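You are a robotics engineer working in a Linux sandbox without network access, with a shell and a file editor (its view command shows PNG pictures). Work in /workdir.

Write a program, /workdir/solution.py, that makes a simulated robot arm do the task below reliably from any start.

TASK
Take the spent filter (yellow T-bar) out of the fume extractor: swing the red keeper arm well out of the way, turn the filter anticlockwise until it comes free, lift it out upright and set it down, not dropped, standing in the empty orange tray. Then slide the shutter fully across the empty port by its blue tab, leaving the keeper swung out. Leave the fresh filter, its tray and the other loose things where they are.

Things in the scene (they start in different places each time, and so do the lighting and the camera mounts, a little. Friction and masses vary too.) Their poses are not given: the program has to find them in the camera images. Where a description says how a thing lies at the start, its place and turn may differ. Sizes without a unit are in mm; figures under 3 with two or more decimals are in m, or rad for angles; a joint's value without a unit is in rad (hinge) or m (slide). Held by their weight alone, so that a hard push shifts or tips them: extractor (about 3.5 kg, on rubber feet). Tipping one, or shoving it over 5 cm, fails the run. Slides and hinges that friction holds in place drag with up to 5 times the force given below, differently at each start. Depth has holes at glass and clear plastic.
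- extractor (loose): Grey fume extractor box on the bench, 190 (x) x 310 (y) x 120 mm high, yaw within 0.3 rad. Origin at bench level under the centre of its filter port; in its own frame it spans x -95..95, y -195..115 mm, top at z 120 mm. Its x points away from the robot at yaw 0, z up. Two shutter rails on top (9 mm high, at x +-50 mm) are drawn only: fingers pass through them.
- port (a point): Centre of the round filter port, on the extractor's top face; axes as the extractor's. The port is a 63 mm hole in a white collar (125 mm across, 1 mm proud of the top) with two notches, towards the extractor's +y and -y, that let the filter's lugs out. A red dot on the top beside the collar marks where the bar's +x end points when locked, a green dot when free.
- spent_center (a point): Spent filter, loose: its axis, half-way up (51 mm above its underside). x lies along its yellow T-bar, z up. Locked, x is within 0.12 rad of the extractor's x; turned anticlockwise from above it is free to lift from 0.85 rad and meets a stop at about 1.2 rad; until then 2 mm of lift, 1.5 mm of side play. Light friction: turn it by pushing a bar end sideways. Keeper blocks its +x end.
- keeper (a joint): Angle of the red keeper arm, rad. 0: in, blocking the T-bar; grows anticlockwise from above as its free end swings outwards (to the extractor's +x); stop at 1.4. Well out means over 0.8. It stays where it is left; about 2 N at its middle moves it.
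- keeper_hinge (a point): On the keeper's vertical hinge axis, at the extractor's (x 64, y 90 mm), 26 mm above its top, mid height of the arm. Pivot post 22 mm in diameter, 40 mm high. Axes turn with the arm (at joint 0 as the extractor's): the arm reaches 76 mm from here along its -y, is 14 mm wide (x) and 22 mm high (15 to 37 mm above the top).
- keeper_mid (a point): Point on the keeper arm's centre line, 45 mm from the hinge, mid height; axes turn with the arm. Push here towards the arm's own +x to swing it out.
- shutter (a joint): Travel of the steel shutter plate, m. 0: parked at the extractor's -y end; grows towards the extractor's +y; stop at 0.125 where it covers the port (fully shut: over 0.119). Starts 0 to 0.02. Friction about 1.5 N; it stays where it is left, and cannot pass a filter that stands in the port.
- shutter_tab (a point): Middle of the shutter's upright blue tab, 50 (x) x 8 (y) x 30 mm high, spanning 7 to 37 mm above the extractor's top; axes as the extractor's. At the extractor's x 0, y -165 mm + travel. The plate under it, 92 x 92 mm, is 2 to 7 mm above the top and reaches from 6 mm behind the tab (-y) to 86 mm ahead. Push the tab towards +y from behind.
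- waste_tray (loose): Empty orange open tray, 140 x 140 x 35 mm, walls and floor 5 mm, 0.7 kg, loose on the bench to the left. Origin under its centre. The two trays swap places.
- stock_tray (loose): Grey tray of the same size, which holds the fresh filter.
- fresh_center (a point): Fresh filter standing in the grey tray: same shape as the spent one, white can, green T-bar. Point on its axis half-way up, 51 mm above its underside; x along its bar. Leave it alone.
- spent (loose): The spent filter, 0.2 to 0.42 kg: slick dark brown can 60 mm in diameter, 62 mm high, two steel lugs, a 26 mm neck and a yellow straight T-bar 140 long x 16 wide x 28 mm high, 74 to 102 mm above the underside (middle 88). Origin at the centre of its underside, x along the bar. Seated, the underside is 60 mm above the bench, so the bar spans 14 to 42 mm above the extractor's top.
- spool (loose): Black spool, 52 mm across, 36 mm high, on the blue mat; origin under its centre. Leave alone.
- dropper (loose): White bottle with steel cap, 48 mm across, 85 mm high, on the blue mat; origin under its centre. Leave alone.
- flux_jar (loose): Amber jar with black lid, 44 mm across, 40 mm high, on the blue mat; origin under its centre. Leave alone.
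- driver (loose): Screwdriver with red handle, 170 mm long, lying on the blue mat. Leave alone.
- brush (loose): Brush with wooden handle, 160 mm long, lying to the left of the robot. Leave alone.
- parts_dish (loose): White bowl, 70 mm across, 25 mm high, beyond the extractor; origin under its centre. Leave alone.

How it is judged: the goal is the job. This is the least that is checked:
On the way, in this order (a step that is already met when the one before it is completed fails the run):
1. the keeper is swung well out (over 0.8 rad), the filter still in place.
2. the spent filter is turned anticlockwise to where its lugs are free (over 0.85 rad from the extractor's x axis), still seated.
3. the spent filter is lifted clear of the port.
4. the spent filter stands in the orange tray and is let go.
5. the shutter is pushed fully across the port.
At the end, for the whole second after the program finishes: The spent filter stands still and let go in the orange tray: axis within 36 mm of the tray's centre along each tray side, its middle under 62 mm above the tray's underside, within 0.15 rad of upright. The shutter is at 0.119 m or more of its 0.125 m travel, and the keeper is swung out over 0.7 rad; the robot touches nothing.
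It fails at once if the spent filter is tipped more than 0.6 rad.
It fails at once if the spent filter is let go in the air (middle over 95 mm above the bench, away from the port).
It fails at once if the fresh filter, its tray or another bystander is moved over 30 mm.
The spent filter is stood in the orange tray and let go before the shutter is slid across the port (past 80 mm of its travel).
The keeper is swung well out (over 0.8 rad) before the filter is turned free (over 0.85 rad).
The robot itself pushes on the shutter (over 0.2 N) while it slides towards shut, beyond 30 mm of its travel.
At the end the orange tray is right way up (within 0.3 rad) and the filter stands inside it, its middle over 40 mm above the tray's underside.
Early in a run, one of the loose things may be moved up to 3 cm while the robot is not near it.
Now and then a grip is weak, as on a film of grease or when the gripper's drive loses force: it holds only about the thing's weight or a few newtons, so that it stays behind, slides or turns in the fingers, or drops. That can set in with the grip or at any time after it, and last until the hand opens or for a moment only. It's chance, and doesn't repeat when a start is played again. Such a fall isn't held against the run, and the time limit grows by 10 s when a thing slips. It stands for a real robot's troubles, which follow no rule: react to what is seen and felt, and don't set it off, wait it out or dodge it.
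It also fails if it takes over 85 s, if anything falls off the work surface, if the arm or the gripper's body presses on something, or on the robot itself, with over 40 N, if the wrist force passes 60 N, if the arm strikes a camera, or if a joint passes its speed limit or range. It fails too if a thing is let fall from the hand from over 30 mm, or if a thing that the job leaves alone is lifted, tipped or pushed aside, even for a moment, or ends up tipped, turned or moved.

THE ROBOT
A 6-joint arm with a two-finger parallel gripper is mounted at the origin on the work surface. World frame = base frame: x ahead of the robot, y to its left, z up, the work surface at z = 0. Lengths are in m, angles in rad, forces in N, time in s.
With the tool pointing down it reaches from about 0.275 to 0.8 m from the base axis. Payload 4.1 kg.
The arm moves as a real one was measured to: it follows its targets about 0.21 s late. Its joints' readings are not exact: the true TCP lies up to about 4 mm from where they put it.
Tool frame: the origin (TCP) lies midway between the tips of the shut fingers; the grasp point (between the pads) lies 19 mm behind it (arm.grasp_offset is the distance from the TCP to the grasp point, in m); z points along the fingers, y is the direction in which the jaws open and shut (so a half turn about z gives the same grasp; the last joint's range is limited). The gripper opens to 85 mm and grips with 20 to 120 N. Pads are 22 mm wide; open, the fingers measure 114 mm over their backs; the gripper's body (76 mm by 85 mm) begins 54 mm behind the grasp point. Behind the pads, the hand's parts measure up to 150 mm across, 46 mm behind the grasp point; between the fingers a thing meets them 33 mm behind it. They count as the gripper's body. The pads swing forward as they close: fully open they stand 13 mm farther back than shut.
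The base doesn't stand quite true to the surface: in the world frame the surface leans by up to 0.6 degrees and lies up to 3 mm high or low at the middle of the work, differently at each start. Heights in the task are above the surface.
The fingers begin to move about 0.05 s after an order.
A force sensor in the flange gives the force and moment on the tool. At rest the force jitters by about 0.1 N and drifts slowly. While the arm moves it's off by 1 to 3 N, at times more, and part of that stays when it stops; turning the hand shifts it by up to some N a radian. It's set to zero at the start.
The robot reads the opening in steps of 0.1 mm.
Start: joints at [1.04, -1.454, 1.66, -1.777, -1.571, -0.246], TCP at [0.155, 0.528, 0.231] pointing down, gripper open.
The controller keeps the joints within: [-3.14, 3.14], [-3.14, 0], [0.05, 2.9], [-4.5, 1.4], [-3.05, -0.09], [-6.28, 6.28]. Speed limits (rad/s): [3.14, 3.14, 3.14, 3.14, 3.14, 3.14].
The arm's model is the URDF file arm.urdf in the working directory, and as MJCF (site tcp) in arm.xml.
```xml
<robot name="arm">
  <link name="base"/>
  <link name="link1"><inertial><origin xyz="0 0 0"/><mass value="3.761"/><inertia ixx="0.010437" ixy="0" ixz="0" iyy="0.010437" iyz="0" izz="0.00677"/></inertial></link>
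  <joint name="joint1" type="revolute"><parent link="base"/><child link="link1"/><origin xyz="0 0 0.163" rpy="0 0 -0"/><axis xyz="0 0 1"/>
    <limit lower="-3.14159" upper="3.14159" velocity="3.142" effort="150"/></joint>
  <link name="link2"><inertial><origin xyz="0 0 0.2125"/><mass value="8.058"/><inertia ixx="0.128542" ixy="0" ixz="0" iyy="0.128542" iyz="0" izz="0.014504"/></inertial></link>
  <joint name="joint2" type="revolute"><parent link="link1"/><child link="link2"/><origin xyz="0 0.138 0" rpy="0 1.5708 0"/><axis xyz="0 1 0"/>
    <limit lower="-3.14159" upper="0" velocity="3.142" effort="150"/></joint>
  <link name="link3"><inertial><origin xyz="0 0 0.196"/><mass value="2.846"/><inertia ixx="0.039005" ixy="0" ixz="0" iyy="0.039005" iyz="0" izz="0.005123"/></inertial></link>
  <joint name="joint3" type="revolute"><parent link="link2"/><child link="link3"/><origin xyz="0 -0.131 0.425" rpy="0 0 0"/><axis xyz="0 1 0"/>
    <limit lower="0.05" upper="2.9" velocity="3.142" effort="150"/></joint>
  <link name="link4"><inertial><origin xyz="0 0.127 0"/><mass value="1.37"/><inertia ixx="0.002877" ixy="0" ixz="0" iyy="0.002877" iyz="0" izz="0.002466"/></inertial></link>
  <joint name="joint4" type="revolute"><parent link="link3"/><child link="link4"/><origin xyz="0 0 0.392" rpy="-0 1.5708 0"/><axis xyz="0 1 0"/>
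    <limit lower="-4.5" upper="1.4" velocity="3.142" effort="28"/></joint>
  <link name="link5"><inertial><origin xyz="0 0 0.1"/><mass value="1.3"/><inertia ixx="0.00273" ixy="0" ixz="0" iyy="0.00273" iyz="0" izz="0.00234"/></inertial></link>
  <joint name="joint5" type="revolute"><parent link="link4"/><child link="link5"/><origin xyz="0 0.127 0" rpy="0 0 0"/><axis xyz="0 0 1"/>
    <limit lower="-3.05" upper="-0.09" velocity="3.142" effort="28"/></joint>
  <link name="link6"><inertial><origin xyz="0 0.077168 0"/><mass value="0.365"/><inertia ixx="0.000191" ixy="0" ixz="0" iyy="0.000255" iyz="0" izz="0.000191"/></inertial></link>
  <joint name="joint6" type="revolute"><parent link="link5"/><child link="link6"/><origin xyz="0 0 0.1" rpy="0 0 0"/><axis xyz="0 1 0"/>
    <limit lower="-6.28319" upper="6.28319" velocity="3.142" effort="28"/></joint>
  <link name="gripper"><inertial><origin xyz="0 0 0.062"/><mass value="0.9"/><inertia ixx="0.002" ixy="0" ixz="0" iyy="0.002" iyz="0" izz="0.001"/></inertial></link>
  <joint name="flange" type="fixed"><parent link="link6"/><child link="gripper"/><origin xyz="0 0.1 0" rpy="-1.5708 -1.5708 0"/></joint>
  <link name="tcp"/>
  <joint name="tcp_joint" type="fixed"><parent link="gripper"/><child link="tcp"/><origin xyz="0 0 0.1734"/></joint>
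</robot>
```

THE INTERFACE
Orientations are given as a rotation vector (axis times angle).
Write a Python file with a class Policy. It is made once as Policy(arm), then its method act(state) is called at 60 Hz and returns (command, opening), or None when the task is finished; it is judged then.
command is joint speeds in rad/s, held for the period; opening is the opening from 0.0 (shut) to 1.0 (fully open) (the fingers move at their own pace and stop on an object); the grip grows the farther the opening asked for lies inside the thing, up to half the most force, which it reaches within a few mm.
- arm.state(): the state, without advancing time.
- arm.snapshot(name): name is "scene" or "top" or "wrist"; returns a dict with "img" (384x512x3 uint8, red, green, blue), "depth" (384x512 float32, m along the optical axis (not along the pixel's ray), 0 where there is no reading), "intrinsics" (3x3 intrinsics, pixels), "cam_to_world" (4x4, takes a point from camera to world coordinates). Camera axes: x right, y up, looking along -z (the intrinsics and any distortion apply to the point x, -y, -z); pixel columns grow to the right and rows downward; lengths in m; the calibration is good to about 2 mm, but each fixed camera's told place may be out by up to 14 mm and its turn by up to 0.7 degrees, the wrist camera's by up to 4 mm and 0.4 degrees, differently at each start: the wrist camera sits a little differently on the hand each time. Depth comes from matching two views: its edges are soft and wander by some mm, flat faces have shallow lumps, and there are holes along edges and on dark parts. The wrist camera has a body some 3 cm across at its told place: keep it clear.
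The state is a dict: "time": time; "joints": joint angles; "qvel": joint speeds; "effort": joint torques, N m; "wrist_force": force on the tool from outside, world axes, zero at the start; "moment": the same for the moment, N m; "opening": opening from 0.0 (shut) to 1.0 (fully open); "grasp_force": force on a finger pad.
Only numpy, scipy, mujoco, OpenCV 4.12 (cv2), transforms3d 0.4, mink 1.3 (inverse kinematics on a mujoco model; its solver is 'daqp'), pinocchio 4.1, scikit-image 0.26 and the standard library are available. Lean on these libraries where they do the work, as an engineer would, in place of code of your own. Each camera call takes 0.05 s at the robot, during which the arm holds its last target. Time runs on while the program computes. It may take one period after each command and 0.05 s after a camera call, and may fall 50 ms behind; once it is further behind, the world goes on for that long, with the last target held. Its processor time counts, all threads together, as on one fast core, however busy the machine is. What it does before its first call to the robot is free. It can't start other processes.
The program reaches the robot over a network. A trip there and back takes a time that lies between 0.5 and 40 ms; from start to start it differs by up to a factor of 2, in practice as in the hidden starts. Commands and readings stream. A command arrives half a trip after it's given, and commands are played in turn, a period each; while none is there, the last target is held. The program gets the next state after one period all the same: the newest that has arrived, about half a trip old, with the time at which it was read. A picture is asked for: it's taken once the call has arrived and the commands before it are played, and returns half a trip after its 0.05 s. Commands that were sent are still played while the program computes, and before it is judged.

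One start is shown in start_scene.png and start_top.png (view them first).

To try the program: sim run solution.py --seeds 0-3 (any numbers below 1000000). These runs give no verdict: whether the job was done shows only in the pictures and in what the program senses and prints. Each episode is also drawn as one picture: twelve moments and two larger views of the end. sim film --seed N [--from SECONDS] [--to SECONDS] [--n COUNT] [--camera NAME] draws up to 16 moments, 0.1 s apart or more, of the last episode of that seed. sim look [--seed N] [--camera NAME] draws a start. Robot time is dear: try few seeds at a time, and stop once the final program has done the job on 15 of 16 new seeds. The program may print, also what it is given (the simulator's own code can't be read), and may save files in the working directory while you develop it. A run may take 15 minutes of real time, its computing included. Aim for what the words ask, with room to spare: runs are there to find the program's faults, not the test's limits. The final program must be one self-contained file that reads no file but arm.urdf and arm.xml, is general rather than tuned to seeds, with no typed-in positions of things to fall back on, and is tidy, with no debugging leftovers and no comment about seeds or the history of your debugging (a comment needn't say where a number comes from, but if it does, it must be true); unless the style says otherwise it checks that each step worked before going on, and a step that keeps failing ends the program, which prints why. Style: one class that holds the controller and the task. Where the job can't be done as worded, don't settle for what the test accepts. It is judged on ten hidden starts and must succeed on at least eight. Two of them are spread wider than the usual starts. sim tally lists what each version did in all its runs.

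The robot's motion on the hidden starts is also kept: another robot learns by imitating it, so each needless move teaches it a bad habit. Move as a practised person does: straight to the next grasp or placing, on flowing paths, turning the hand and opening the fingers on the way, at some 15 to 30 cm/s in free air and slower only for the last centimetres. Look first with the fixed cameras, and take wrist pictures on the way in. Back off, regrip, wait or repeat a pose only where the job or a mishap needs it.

```bash
cd /workdir; ls -la; cat arm.xml; sim --help; nproc
```

View /workdir/start_scene.png

View /workdir/start_top.png

```text
total 504
drwxr-xr-x  3 agent agent   4096 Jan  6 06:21 .
drwxr-xr-x 23 root  root    4096 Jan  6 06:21 ..
-rw-r--r--  1 agent agent   2853 Jan  1  1970 arm.urdf
-rw-r--r--  1 agent agent   1908 Jan  1  1970 arm.xml
drwxr-xr-x  2 agent agent   4096 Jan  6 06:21 pics
-rw-r--r--  1 agent agent 260708 Jan  1  1970 start_scene.png
-rw-r--r--  1 agent agent 231563 Jan  1  1970 start_top.png
<mujoco model="arm">
  <compiler angle="radian" eulerseq="XYZ"/>
  <worldbody>
    <body name="link1" pos="0 0 0.163" euler="0 0 -0">
      <joint name="joint1" axis="0 0 1" range="-3.14159 3.14159" armature="2.92"/>
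      <inertial pos="0 0 0" mass="3.761" fullinertia="0.010437 0.010437 0.00677 0 0 0"/>
      <body name="link2" pos="0 0.138 0" euler="0 1.5708 0">
        <joint name="joint2" axis="0 1 0" range="-3.14159 0" armature="2.92"/>
        <inertial pos="0 0 0.2125" mass="8.058" fullinertia="0.128542 0.128542 0.014504 0 0 0"/>
        <body name="link3" pos="0 -0.131 0.425" euler="0 0 0">
          <joint name="joint3" axis="0 1 0" range="0.05 2.9" armature="2.59"/>
          <inertial pos="0 0 0.196" mass="2.846" fullinertia="0.039005 0.039005 0.005123 0 0 0"/>
          <body name="link4" pos="0 0 0.392" euler="-0 1.5708 0">
            <joint name="joint4" axis="0 1 0" range="-4.5 1.4" armature="0.302"/>
            <inertial pos="0 0.127 0" mass="1.37" fullinertia="0.002877 0.002877 0.002466 0 0 0"/>
            <body name="link5" pos="0 0.127 0" euler="0 0 0">
              <joint name="joint5" axis="0 0 1" range="-3.05 -0.09" armature="0.297"/>
              <inertial pos="0 0 0.1" mass="1.3" fullinertia="0.00273 0.00273 0.00234 0 0 0"/>
              <body name="link6" pos="0 0 0.1" euler="0 0 0">
                <joint name="joint6" axis="0 1 0" range="-6.28319 6.28319" armature="0.292"/>
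                <inertial pos="0 0.077168 0" mass="0.365" fullinertia="0.000191 0.000255 0.000191 0 0 0"/>
                <body name="gripper" pos="0 0.1 0" euler="-1.5708 -1.5708 0">
                  <inertial pos="0 0 0.062" mass="0.9" diaginertia="0.002 0.002 0.001"/>
                  <site name="tcp" pos="0 0 0.1734"/>
                </body>
              </body>
            </body>
          </body>
        </body>
      </body>
    </body>
  </worldbody>
</mujoco>usage: sim [-h] {run,look,film,tally} ...

positional arguments:
  {run,look,film,tally}

options:
  -h, --help            show this help message and exit
4
```

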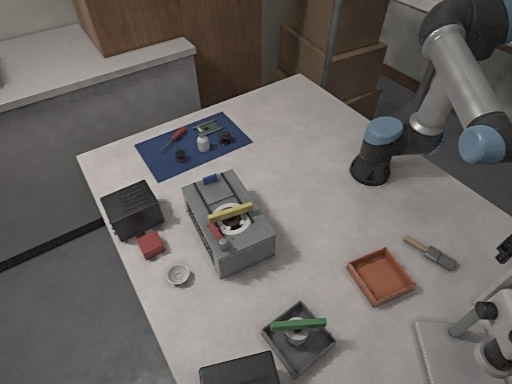

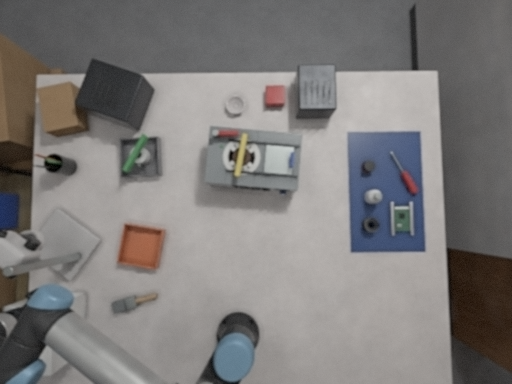

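```bash
cd /workdir; sim run -h; sim look -h; sim film -h; sim tally -h; ls pics; python -c "import matplotlib; print(matplotlib.__version__)"; python -V
```

```bash
cd /workdir; sim look --seed 1 --camera wrist; sim look --seed 2 --camera top;  ls pics
```

```text
usage: sim run [-h] [--seeds SEEDS] [--film] program

positional arguments:
  program

options:
  -h, --help     show this help message and exit
  --seeds SEEDS
  --film
usage: sim look [-h] [--seed SEED] [--camera CAMERA]

options:
  -h, --help       show this help message and exit
  --seed SEED
  --camera CAMERA
usage: sim film [-h] [--seed SEED] [--from START] [--to STOP] [--n N]
                [--camera CAMERA]

options:
  -h, --help       show this help message and exit
  --seed SEED
  --from START
  --to STOP
  --n N
  --camera CAMERA
usage: sim tally [-h] [program]

positional arguments:
  program

options:
  -h, --help  show this help message and exit
Python 3.13.15
Traceback (most recent call last):
  File "<string>", line 1, in <module>
    import matplotlib; print(matplotlib.__version__)
    ^^^^^^^^^^^^^^^^^
ModuleNotFoundError: No module named 'matplotlib'
```

```text
picture: /workdir/pics/look_1.png
picture: /workdir/pics/look_2.png
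look_1.png
look_2.png
```

View /workdir/pics/look_1.png

View /workdir/pics/look_2.png

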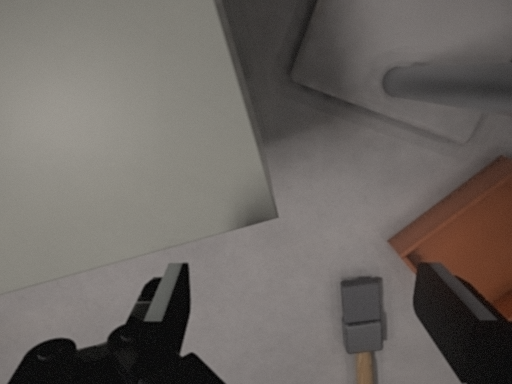

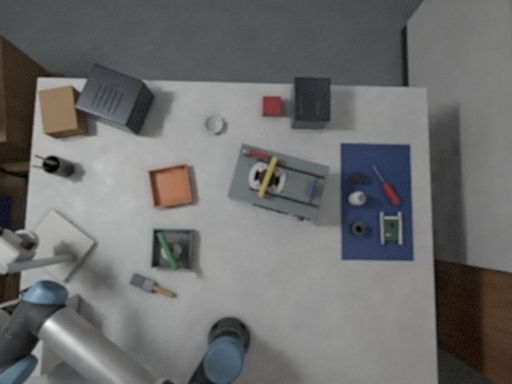

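```bash
cd /workdir; mkdir -p data; cat > cap.py <<'E'
import numpy as np, pickle, time, os
class Policy:
    def __init__(s, arm):
        s.arm=arm
        d={n:arm.snapshot(n) for n in ("top","scene","wrist")}
        d['state']=arm.state()
        print(d['state'], [a for a in dir(arm) if not a.startswith('_')], arm.grasp_offset)
        for n in ("top","scene","wrist"): print(n, list(d[n]), d[n]['intrinsics'].round(1).tolist(), d[n]['cam_to_world'].round(3).tolist())
        pickle.dump(d,open('data/cap_%d.pkl'%time.time_ns(),'wb'))
    def act(s,st): return None
E
time sim run cap.py --seeds 0-7; ls data pics
```

```text
seed 0: ran (1.57 s)
  peaks (forces smoothed over 0.04 s; joint_speed as a share of its limit): {'wrist_N': 0.02, 'joint_speed': 0.0}
  printed:
    {'time': 0.25, 'joints': array([ 1.039896, -1.4535  ,  1.660008, -1.777296, -1.5708  , -0.246108]), 'qvel': array([-3.65560490e-04,  8.64708494e-04, -1.09379318e-03, -3.71300927e-04,
            2.32574347e-05, -6.98614024e-04]), 'effort': array([-2.01934589e-02, -2.81560502e+01, -2.26778064e+01, -2.51125090e+00,
           -8.08711540e-04,  1.39385850e-02]), 'wrist_force': array([-0.16518724, -0.29017473,  0.05706737]), 'moment': array([-0.00337121, -0.00316389, -0.00546787]), 'grasp_force': 0.0, 'opening': 0.9998360655737705} ['Unreachable', 'grasp_offset', 'snapshot', 'state'] 0.0187
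    top ['img', 'depth', 'intrinsics', 'cam_to_world'] [[341.2, 0.0, 259.0], [0.0, 341.2, 191.6], [0.0, 0.0, 1.0]] [[-0.013, 0.995, -0.098, 0.412], [-1.0, -0.013, -0.003, -0.102], [-0.004, 0.098, 0.995, 1.25], [0.0, 0.0, 0.0, 1.0]]
    scene ['img', 'depth', 'intrinsics', 'cam_to_world'] [[339.1, 0.0, 248.0], [0.0, 339.1, 190.5], [0.0, 0.0, 1.0]] [[-0.855, -0.384, 0.349, 0.9], [0.519, -0.654, 0.551, 0.552], [0.016, 0.652, 0.758, 0.978], [0.0, 0.0, 0.0, 1.0]]
    wrist ['img', 'depth', 'intrinsics', 'cam_to_world'] [[384.4, 0.0, 252.1], [0.0, 384.4, 188.6], [0.0, 0.0, 1.0]] [[0.959, 0.269, 0.085, 0.156], [-0.282, 0.916, 0.287, 0.608], [-0.0, -0.299, 0.954, 0.373], [0.0, 0.0, 0.0, 1.0]]
seed 1: ran (1.57 s)
  peaks (forces smoothed over 0.04 s; joint_speed as a share of its limit): {'wrist_N': 0.02, 'joint_speed': 0.0}
  printed:
    {'time': 0.25, 'joints': array([ 1.039896, -1.4535  ,  1.659996, -1.777296, -1.5708  , -0.246108]), 'qvel': array([-3.73886424e-05, -8.25729634e-04,  4.62891496e-04,  9.64062230e-04,
            1.78169577e-04, -4.18773320e-04]), 'effort': array([-2.81539572e-01, -2.77833580e+01, -2.27275112e+01, -2.53363890e+00,
           -1.10964273e-02, -4.44132022e-03]), 'wrist_force': array([-0.0726219 ,  0.02129554, -0.43988011]), 'moment': array([ 0.00660142, -0.00305961,  0.00325678]), 'grasp_force': 0.0, 'opening': 0.9998360655737705} ['Unreachable', 'grasp_offset', 'snapshot', 'state'] 0.0187
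    top ['img', 'depth', 'intrinsics', 'cam_to_world'] [[341.2, 0.0, 259.0], [0.0, 341.2, 191.6], [0.0, 0.0, 1.0]] [[-0.02, 0.995, -0.1, 0.395], [-1.0, -0.021, -0.005, -0.081], [-0.007, 0.1, 0.995, 1.263], [0.0, 0.0, 0.0, 1.0]]
    scene ['img', 'depth', 'intrinsics', 'cam_to_world'] [[339.1, 0.0, 248.0], [0.0, 339.1, 190.5], [0.0, 0.0, 1.0]] [[-0.844, -0.396, 0.361, 0.914], [0.536, -0.639, 0.552, 0.539], [0.013, 0.659, 0.752, 0.922], [0.0, 0.0, 0.0, 1.0]]
    wrist ['img', 'depth', 'intrinsics', 'cam_to_world'] [[384.4, 0.0, 252.1], [0.0, 384.4, 188.6], [0.0, 0.0, 1.0]] [[0.959, 0.269, 0.085, 0.156], [-0.282, 0.916, 0.287, 0.608], [-0.0, -0.299, 0.954, 0.373], [0.0, 0.0, 0.0, 1.0]]
seed 2: ran (1.54 s)
  peaks (forces smoothed over 0.04 s; joint_speed as a share of its limit): {'wrist_N': 0.02, 'joint_speed': 0.0}
  printed:
    {'time': 0.225, 'joints': array([ 1.039896, -1.4535  ,  1.659996, -1.777296, -1.5708  , -0.246096]), 'qvel': array([ 0.00036941, -0.00143834, -0.00025735,  0.00067614, -0.00025537,
           -0.00023826]), 'effort': array([ 4.78990917e-02, -2.82249551e+01, -2.26630465e+01, -2.53219921e+00,
            2.05246567e-03,  1.55203965e-02]), 'wrist_force': array([-0.27757662,  0.02900285, -0.14741123]), 'moment': array([ 0.00301116, -0.00015072,  0.00013143]), 'grasp_force': 0.0, 'opening': 0.9998360655737705} ['Unreachable', 'grasp_offset', 'snapshot', 'state'] 0.0187
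    top ['img', 'depth', 'intrinsics', 'cam_to_world'] [[341.2, 0.0, 259.0], [0.0, 341.2, 191.6], [0.0, 0.0, 1.0]] [[0.013, 0.994, -0.109, 0.4], [-1.0, 0.015, 0.016, -0.077], [0.017, 0.108, 0.994, 1.275], [0.0, 0.0, 0.0, 1.0]]
    scene ['img', 'depth', 'intrinsics', 'cam_to_world'] [[339.1, 0.0, 248.0], [0.0, 339.1, 190.5], [0.0, 0.0, 1.0]] [[-0.847, -0.405, 0.343, 0.915], [0.531, -0.632, 0.564, 0.564], [-0.012, 0.66, 0.751, 0.955], [0.0, 0.0, 0.0, 1.0]]
    wrist ['img', 'depth', 'intrinsics', 'cam_to_world'] [[384.4, 0.0, 252.1], [0.0, 384.4, 188.6], [0.0, 0.0, 1.0]] [[0.959, 0.269, 0.085, 0.156], [-0.282, 0.916, 0.287, 0.608], [-0.0, -0.299, 0.954, 0.373], [0.0, 0.0, 0.0, 1.0]]
seed 3: ran (1.57 s)
  peaks (forces smoothed over 0.04 s; joint_speed as a share of its limit): {'wrist_N': 0.02, 'joint_speed': 0.0}
  printed:
    {'time': 0.25, 'joints': array([ 1.039908, -1.4535  ,  1.659996, -1.777296, -1.5708  , -0.246096]), 'qvel': array([ 3.92771186e-04, -4.21658181e-04,  1.15830217e-03, -4.47310594e-04,
           -9.56941437e-05, -9.35114529e-04]), 'effort': array([ 3.12127138e-01, -2.82546455e+01, -2.26554815e+01, -2.51717731e+00,
            3.02658445e-02,  1.49905802e-02]), 'wrist_force': array([ 0.02455694, -0.05254353, -0.20613285]), 'moment': array([0.00263601, 0.00117003, 0.00095663]), 'grasp_force': 0.0, 'opening': 0.9998360655737705} ['Unreachable', 'grasp_offset', 'snapshot', 'state'] 0.0187
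    top ['img', 'depth', 'intrinsics', 'cam_to_world'] [[341.2, 0.0, 259.0], [0.0, 341.2, 191.6], [0.0, 0.0, 1.0]] [[0.024, 0.996, -0.083, 0.402], [-1.0, 0.023, -0.009, -0.088], [-0.007, 0.083, 0.997, 1.272], [0.0, 0.0, 0.0, 1.0]]
    scene ['img', 'depth', 'intrinsics', 'cam_to_world'] [[339.1, 0.0, 248.0], [0.0, 339.1, 190.5], [0.0, 0.0, 1.0]] [[-0.85, -0.405, 0.337, 0.909], [0.526, -0.635, 0.566, 0.554], [-0.015, 0.658, 0.753, 0.955], [0.0, 0.0, 0.0, 1.0]]
    wrist ['img', 'depth', 'intrinsics', 'cam_to_world'] [[384.4, 0.0, 252.1], [0.0, 384.4, 188.6], [0.0, 0.0, 1.0]] [[0.959, 0.269, 0.085, 0.156], [-0.282, 0.916, 0.287, 0.608], [-0.0, -0.299, 0.954, 0.373], [0.0, 0.0, 0.0, 1.0]]
seed 4: ran (1.57 s)
  peaks (forces smoothed over 0.04 s; joint_speed as a share of its limit): {'wrist_N': 0.02, 'joint_speed': 0.0}
  printed:
    {'time': 0.25, 'joints': array([ 1.039896, -1.4535  ,  1.659996, -1.777296, -1.5708  , -0.246096]), 'qvel': array([ 0.00041722, -0.0009549 , -0.00076863, -0.00051687,  0.00021936,
           -0.00097626]), 'effort': array([-1.88783651e-01, -2.78022784e+01, -2.27312423e+01, -2.53318749e+00,
           -1.39096695e-02, -6.58550341e-03]), 'wrist_force': array([0.14467233, 0.04072524, 0.01657489]), 'moment': array([ 0.00023419, -0.00089754, -0.00348183]), 'grasp_force': 0.0, 'opening': 0.9998360655737705} ['Unreachable', 'grasp_offset', 'snapshot', 'state'] 0.0187
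    top ['img', 'depth', 'intrinsics', 'cam_to_world'] [[341.2, 0.0, 259.0], [0.0, 341.2, 191.6], [0.0, 0.0, 1.0]] [[0.007, 0.994, -0.105, 0.394], [-1.0, 0.005, -0.015, -0.094], [-0.014, 0.105, 0.994, 1.266], [0.0, 0.0, 0.0, 1.0]]
    scene ['img', 'depth', 'intrinsics', 'cam_to_world'] [[339.1, 0.0, 248.0], [0.0, 339.1, 190.5], [0.0, 0.0, 1.0]] [[-0.837, -0.401, 0.373, 0.921], [0.548, -0.615, 0.567, 0.581], [0.002, 0.678, 0.735, 0.958], [0.0, 0.0, 0.0, 1.0]]
    wrist ['img', 'depth', 'intrinsics', 'cam_to_world'] [[384.4, 0.0, 252.1], [0.0, 384.4, 188.6], [0.0, 0.0, 1.0]] [[0.959, 0.269, 0.085, 0.156], [-0.282, 0.916, 0.287, 0.608], [-0.0, -0.299, 0.954, 0.373], [0.0, 0.0, 0.0, 1.0]]
seed 5: ran (1.54 s)
  peaks (forces smoothed over 0.04 s; joint_speed as a share of its limit): {'wrist_N': 0.02, 'joint_speed': 0.0}
  printed:
    {'time': 0.225, 'joints': array([ 1.039896, -1.4535  ,  1.660008, -1.777308, -1.5708  , -0.246096]), 'qvel': array([-0.00028631,  0.00038907,  0.00036157,  0.00122793, -0.00121318,
            0.00059641]), 'effort': array([-1.17220202e-02, -2.82505386e+01, -2.26665321e+01, -2.49375842e+00,
            5.23552668e-03,  1.14346465e-02]), 'wrist_force': array([-0.03170706, -0.01563228,  0.14943646]), 'moment': array([-0.00091296,  0.00676203, -0.00207429]), 'grasp_force': 0.0, 'opening': 0.9998360655737705} ['Unreachable', 'grasp_offset', 'snapshot', 'state'] 0.0187
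    top ['img', 'depth', 'intrinsics', 'cam_to_world'] [[341.2, 0.0, 259.0], [0.0, 341.2, 191.6], [0.0, 0.0, 1.0]] [[-0.022, 0.995, -0.095, 0.399], [-1.0, -0.021, 0.011, -0.083], [0.009, 0.095, 0.995, 1.251], [0.0, 0.0, 0.0, 1.0]]
    scene ['img', 'depth', 'intrinsics', 'cam_to_world'] [[339.1, 0.0, 248.0], [0.0, 339.1, 190.5], [0.0, 0.0, 1.0]] [[-0.873, -0.352, 0.336, 0.91], [0.487, -0.662, 0.57, 0.542], [0.022, 0.661, 0.75, 0.959], [0.0, 0.0, 0.0, 1.0]]
    wrist ['img', 'depth', 'intrinsics', 'cam_to_world'] [[384.4, 0.0, 252.1], [0.0, 384.4, 188.6], [0.0, 0.0, 1.0]] [[0.959, 0.269, 0.085, 0.156], [-0.282, 0.916, 0.287, 0.608], [-0.0, -0.299, 0.954, 0.373], [0.0, 0.0, 0.0, 1.0]]
seed 6: ran (1.57 s)
  peaks (forces smoothed over 0.04 s; joint_speed as a share of its limit): {'wrist_N': 0.01, 'joint_speed': 0.0}
  printed:
    {'time': 0.25, 'joints': array([ 1.039896, -1.4535  ,  1.660008, -1.777296, -1.5708  , -0.246096]), 'qvel': array([ 0.00114975,  0.00049048,  0.00064785,  0.00126467, -0.00123122,
           -0.00036965]), 'effort': array([-2.37794638e-01, -2.78869865e+01, -2.27266078e+01, -2.53651946e+00,
           -2.34645924e-02,  1.81343041e-03]), 'wrist_force': array([ 0.20982083, -0.12728025,  0.06487765]), 'moment': array([ 0.00107812, -0.00053789, -0.00116099]), 'grasp_force': 0.0, 'opening': 0.9998360655737705} ['Unreachable', 'grasp_offset', 'snapshot', 'state'] 0.0187
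    top ['img', 'depth', 'intrinsics', 'cam_to_world'] [[341.2, 0.0, 259.0], [0.0, 341.2, 191.6], [0.0, 0.0, 1.0]] [[0.016, 0.997, -0.078, 0.431], [-1.0, 0.016, 0.004, -0.099], [0.005, 0.078, 0.997, 1.263], [0.0, 0.0, 0.0, 1.0]]
    scene ['img', 'depth', 'intrinsics', 'cam_to_world'] [[339.1, 0.0, 248.0], [0.0, 339.1, 190.5], [0.0, 0.0, 1.0]] [[-0.853, -0.391, 0.344, 0.91], [0.521, -0.647, 0.556, 0.557], [0.005, 0.654, 0.756, 0.964], [0.0, 0.0, 0.0, 1.0]]
    wrist ['img', 'depth', 'intrinsics', 'cam_to_world'] [[384.4, 0.0, 252.1], [0.0, 384.4, 188.6], [0.0, 0.0, 1.0]] [[0.959, 0.269, 0.085, 0.156], [-0.282, 0.916, 0.287, 0.608], [-0.0, -0.299, 0.954, 0.373], [0.0, 0.0, 0.0, 1.0]]
seed 7: ran (1.57 s)
  peaks (forces smoothed over 0.04 s; joint_speed as a share of its limit): {'wrist_N': 0.02, 'joint_speed': 0.0}
  printed:
    {'time': 0.25, 'joints': array([ 1.039896, -1.4535  ,  1.659996, -1.777308, -1.5708  , -0.246096]), 'qvel': array([ 0.00074284,  0.00059604, -0.00080394,  0.00139621, -0.00085024,
           -0.00017502]), 'effort': array([ 1.28373716e-01, -2.83348293e+01, -2.26622001e+01, -2.51735233e+00,
            9.08418364e-03, -7.18087695e-03]), 'wrist_force': array([-0.06141821, -0.03936901,  0.01213564]), 'moment': array([ 0.00516656,  0.00328964, -0.00016615]), 'grasp_force': 0.0, 'opening': 0.9998360655737705} ['Unreachable', 'grasp_offset', 'snapshot', 'state'] 0.0187
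    top ['img', 'depth', 'intrinsics', 'cam_to_world'] [[341.2, 0.0, 259.0], [0.0, 341.2, 191.6], [0.0, 0.0, 1.0]] [[0.034, 0.992, -0.122, 0.373], [-0.999, 0.031, -0.025, -0.105], [-0.021, 0.123, 0.992, 1.249], [0.0, 0.0, 0.0, 1.0]]
    scene ['img', 'depth', 'intrinsics', 'cam_to_world'] [[339.1, 0.0, 248.0], [0.0, 339.1, 190.5], [0.0, 0.0, 1.0]] [[-0.85, -0.401, 0.342, 0.887], [0.527, -0.633, 0.567, 0.54], [-0.011, 0.662, 0.749, 0.936], [0.0, 0.0, 0.0, 1.0]]
    wrist ['img', 'depth', 'intrinsics', 'cam_to_world'] [[384.4, 0.0, 252.1], [0.0, 384.4, 188.6], [0.0, 0.0, 1.0]] [[0.959, 0.269, 0.085, 0.156], [-0.282, 0.916, 0.287, 0.608], [-0.0, -0.299, 0.954, 0.373], [0.0, 0.0, 0.0, 1.0]]
8 run
data:
cap_1799216571926235495.pkl
cap_1799216572157070991.pkl
cap_1799216574660217302.pkl
cap_1799216576412024478.pkl
cap_1799216595520262649.pkl
cap_1799216599179079211.pkl
cap_1799216600940120356.pkl
cap_1799216602674454312.pkl

pics:
look_1.png
look_2.png

real	0m50.327s
user	0m0.115s
sys	0m0.019s
```

```bash
cd /workdir; cat > v1.py <<'E'
import numpy as np,pickle,glob,cv2
def cloud(s):
    K=s['intrinsics'];d=s['depth'];v,u=np.mgrid[:384,:512]
    p=np.stack([(u-K[0,2])/K[0,0]*d,-(v-K[1,2])/K[1,1]*d,-d],-1)
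    T=s['cam_to_world'];return p@T[:3,:3].T+T[:3,3]
fs=sorted(glob.glob('data/cap_*'))
if __name__=='__main__':
  D=[pickle.load(open(f,'rb')) for f in fs]
  for n in('top','scene'):
    cv2.imwrite(f'pics/{n}_all.png',np.vstack([np.hstack([D[i*4+j][n]['img'][...,::-1] for j in range(4)]) for i in range(2)]))
  rows=[]
  for n in('top','scene'):
    s=D[0][n];P=cloud(s);z=np.clip((P[...,2]+.02)/.2*255,0,255).astype('u1');c=cv2.applyColorMap(z,cv2.COLORMAP_TURBO);c[s['depth']==0]=0
    rows.append(np.hstack([cv2.resize(a[50:330,80:430],None,fx=2.6,fy=2.6,interpolation=cv2.INTER_NEAREST) for a in(s['img'][...,::-1],c)]))
  cv2.imwrite('pics/depth.png',np.vstack(rows))
E
python v1.py
```

View /workdir/pics/top_all.png

View /workdir/pics/depth.png

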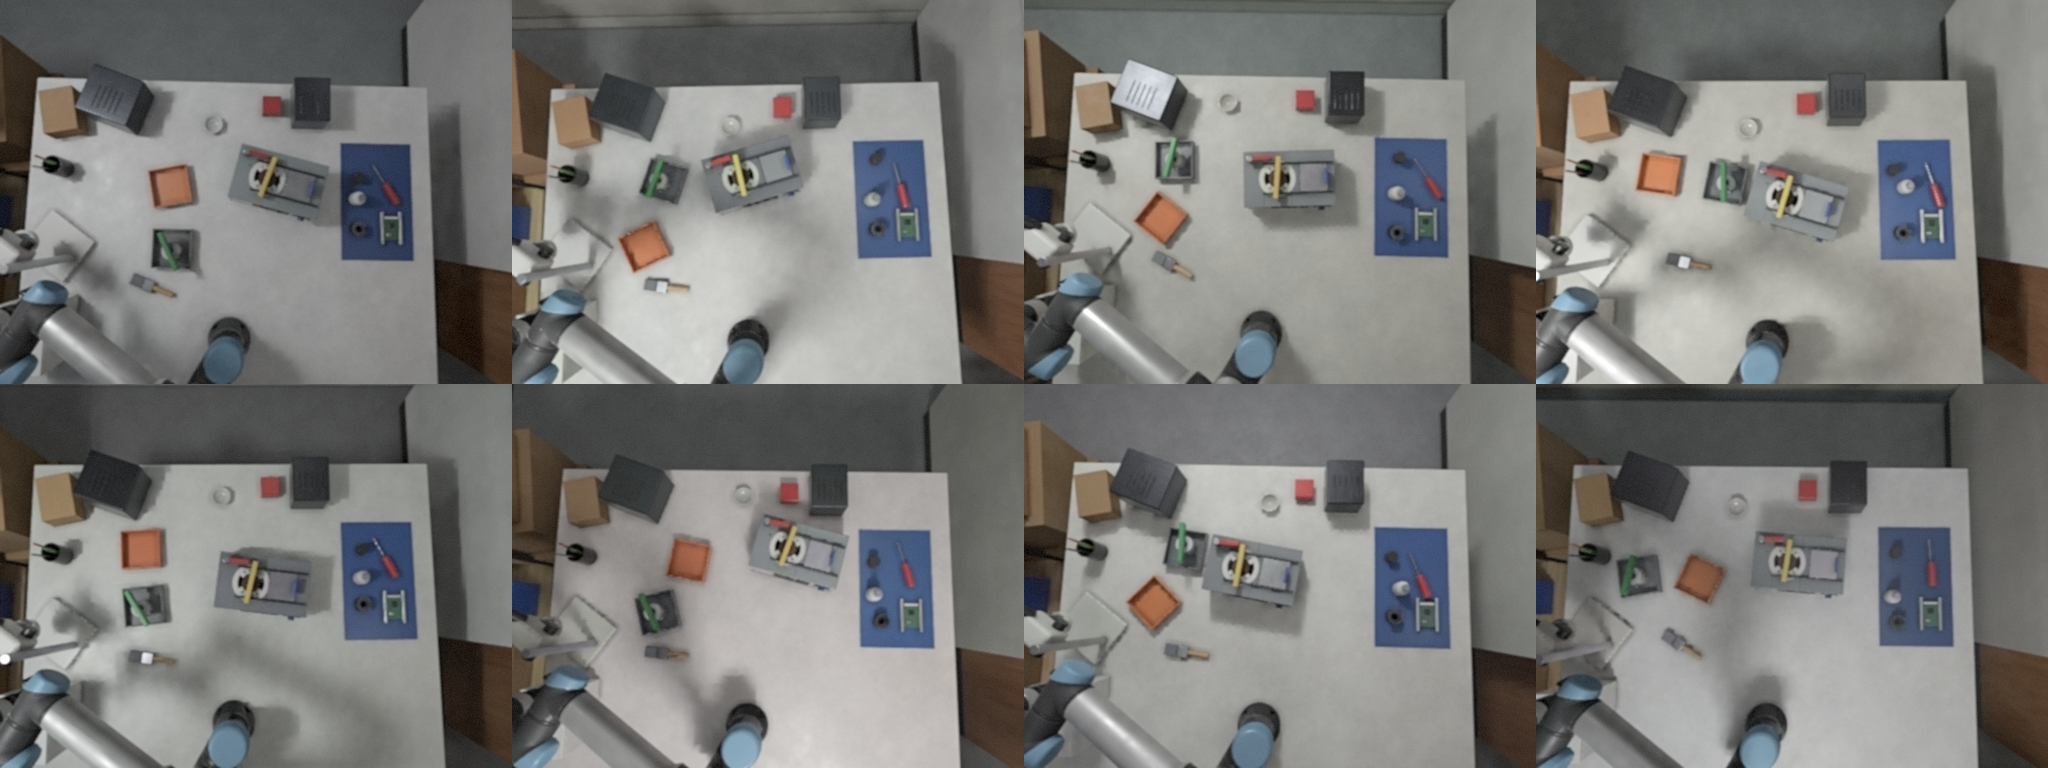

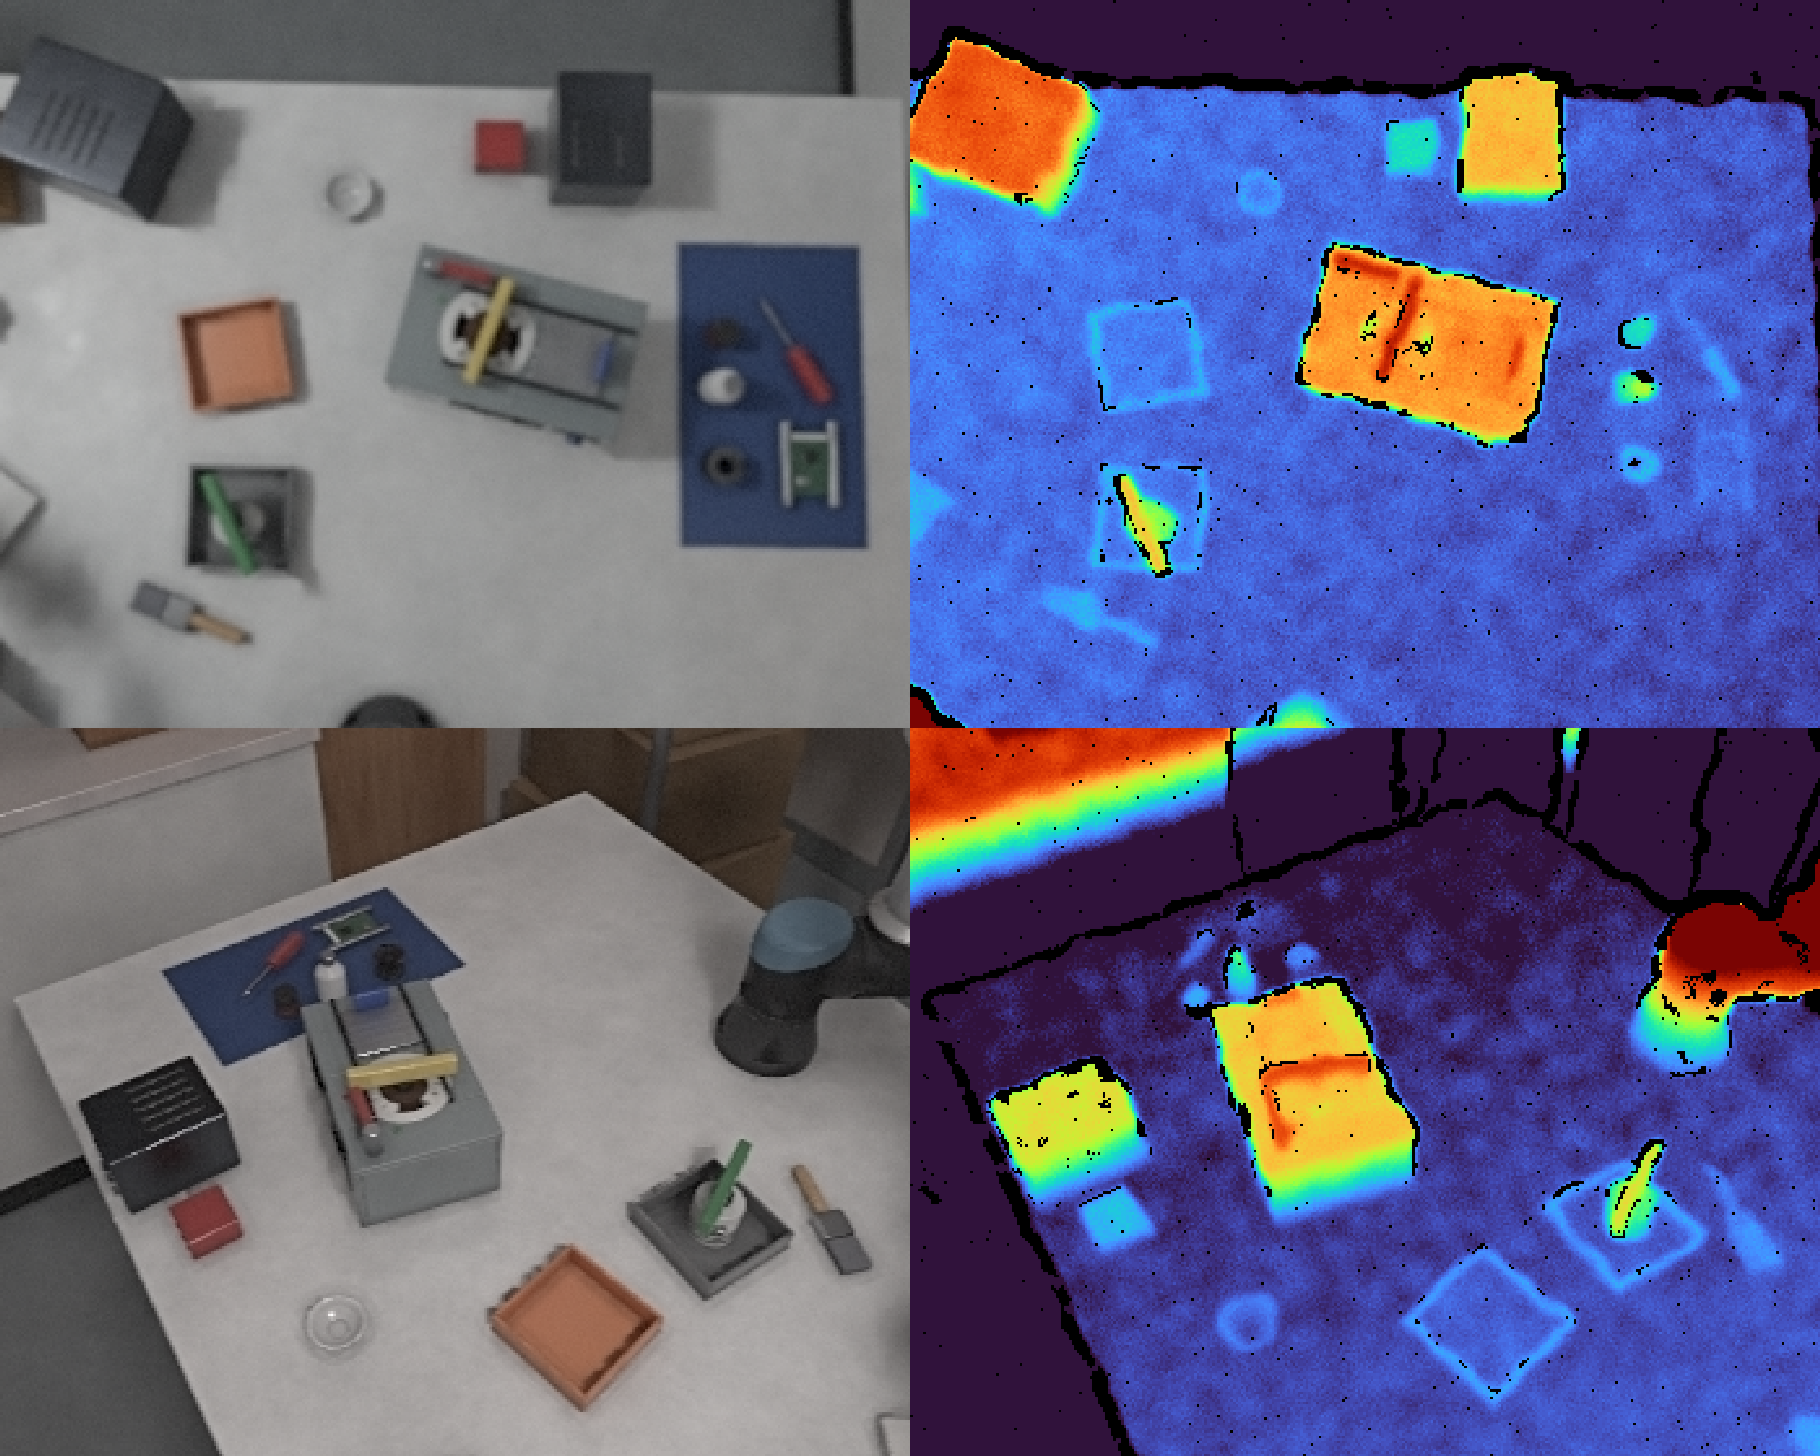

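```bash
cd /workdir; cat > v2.py <<'E'
from v1 import *
import mujoco
D=[pickle.load(open(f,'rb')) for f in fs]
cv2.imwrite('pics/w_all.png',np.vstack([np.hstack([cv2.convertScaleAbs(D[i*4+j]['wrist']['img'][...,::-1],alpha=1.5) for j in range(4)]) for i in range(2)]+[np.hstack([cv2.applyColorMap(np.clip(D[j]['wrist']['depth']/.45*255,0,255).astype('u1'),cv2.COLORMAP_TURBO) for j in range(4)])]))
m=mujoco.MjModel.from_xml_path('arm.xml');d=mujoco.MjData(m);d.qpos[:]=D[0]['state']['joints'];mujoco.mj_kinematics(m,d)
T=np.eye(4);T[:3,:3]=d.site_xmat[0].reshape(3,3);T[:3,3]=d.site_xpos[0];print(T.round(4));
for x in D[:3]:print((np.linalg.inv(T)@x['wrist']['cam_to_world']).round(4))
# height map
H=np.zeros((260,300))
for n in('top','scene'):
  P=cloud(D[0][n])[D[0][n]['depth']>0]
  i=((1.0-P[:,0])/.005).astype(int);j=((0.9-P[:,1])/.005).astype(int);k=(i>=0)&(i<260)&(j>=0)&(j<300)
  np.maximum.at(H,(i[k],j[k]),P[k,2])
c=cv2.resize(cv2.applyColorMap(np.clip(H/.5*255,0,255).astype('u1'),cv2.COLORMAP_TURBO),None,fx=4,fy=4,interpolation=0)
for x in np.arange(-.2,1,.1): cv2.line(c,(0,int((1-x)*800)),(1200,int((1-x)*800)),(255,255,255));cv2.putText(c,'%.1f'%x,(0,int((1-x)*800)),0,.5,(255,255,255))
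for y in np.arange(-.5,.9,.1): cv2.line(c,(int((.9-y)*800),0),(int((.9-y)*800),1040),(255,255,255));cv2.putText(c,'%.1f'%y,(int((.9-y)*800),15),0,.5,(255,255,255))
cv2.imwrite('pics/hm.png',c)
E
python v2.py
```

View /workdir/pics/w_all.png

View /workdir/pics/hm.png

```text
[[ 0.281   0.9597  0.      0.1545]
 [ 0.9597 -0.281  -0.      0.5278]
 [-0.      0.     -1.      0.2313]
 [ 0.      0.      0.      1.    ]]
[[-9.000e-04  9.542e-01  2.992e-01  7.740e-02]
 [ 1.000e+00  7.000e-04  8.000e-04 -2.130e-02]
 [ 5.000e-04  2.992e-01 -9.542e-01 -1.415e-01]
 [ 0.000e+00  0.000e+00  0.000e+00  1.000e+00]]
[[-9.000e-04  9.542e-01  2.992e-01  7.740e-02]
 [ 1.000e+00  7.000e-04  8.000e-04 -2.130e-02]
 [ 5.000e-04  2.992e-01 -9.542e-01 -1.415e-01]
 [ 0.000e+00  0.000e+00  0.000e+00  1.000e+00]]
[[-9.000e-04  9.542e-01  2.992e-01  7.740e-02]
 [ 1.000e+00  7.000e-04  8.000e-04 -2.130e-02]
 [ 5.000e-04  2.992e-01 -9.542e-01 -1.415e-01]
 [ 0.000e+00  0.000e+00  0.000e+00  1.000e+00]]
```

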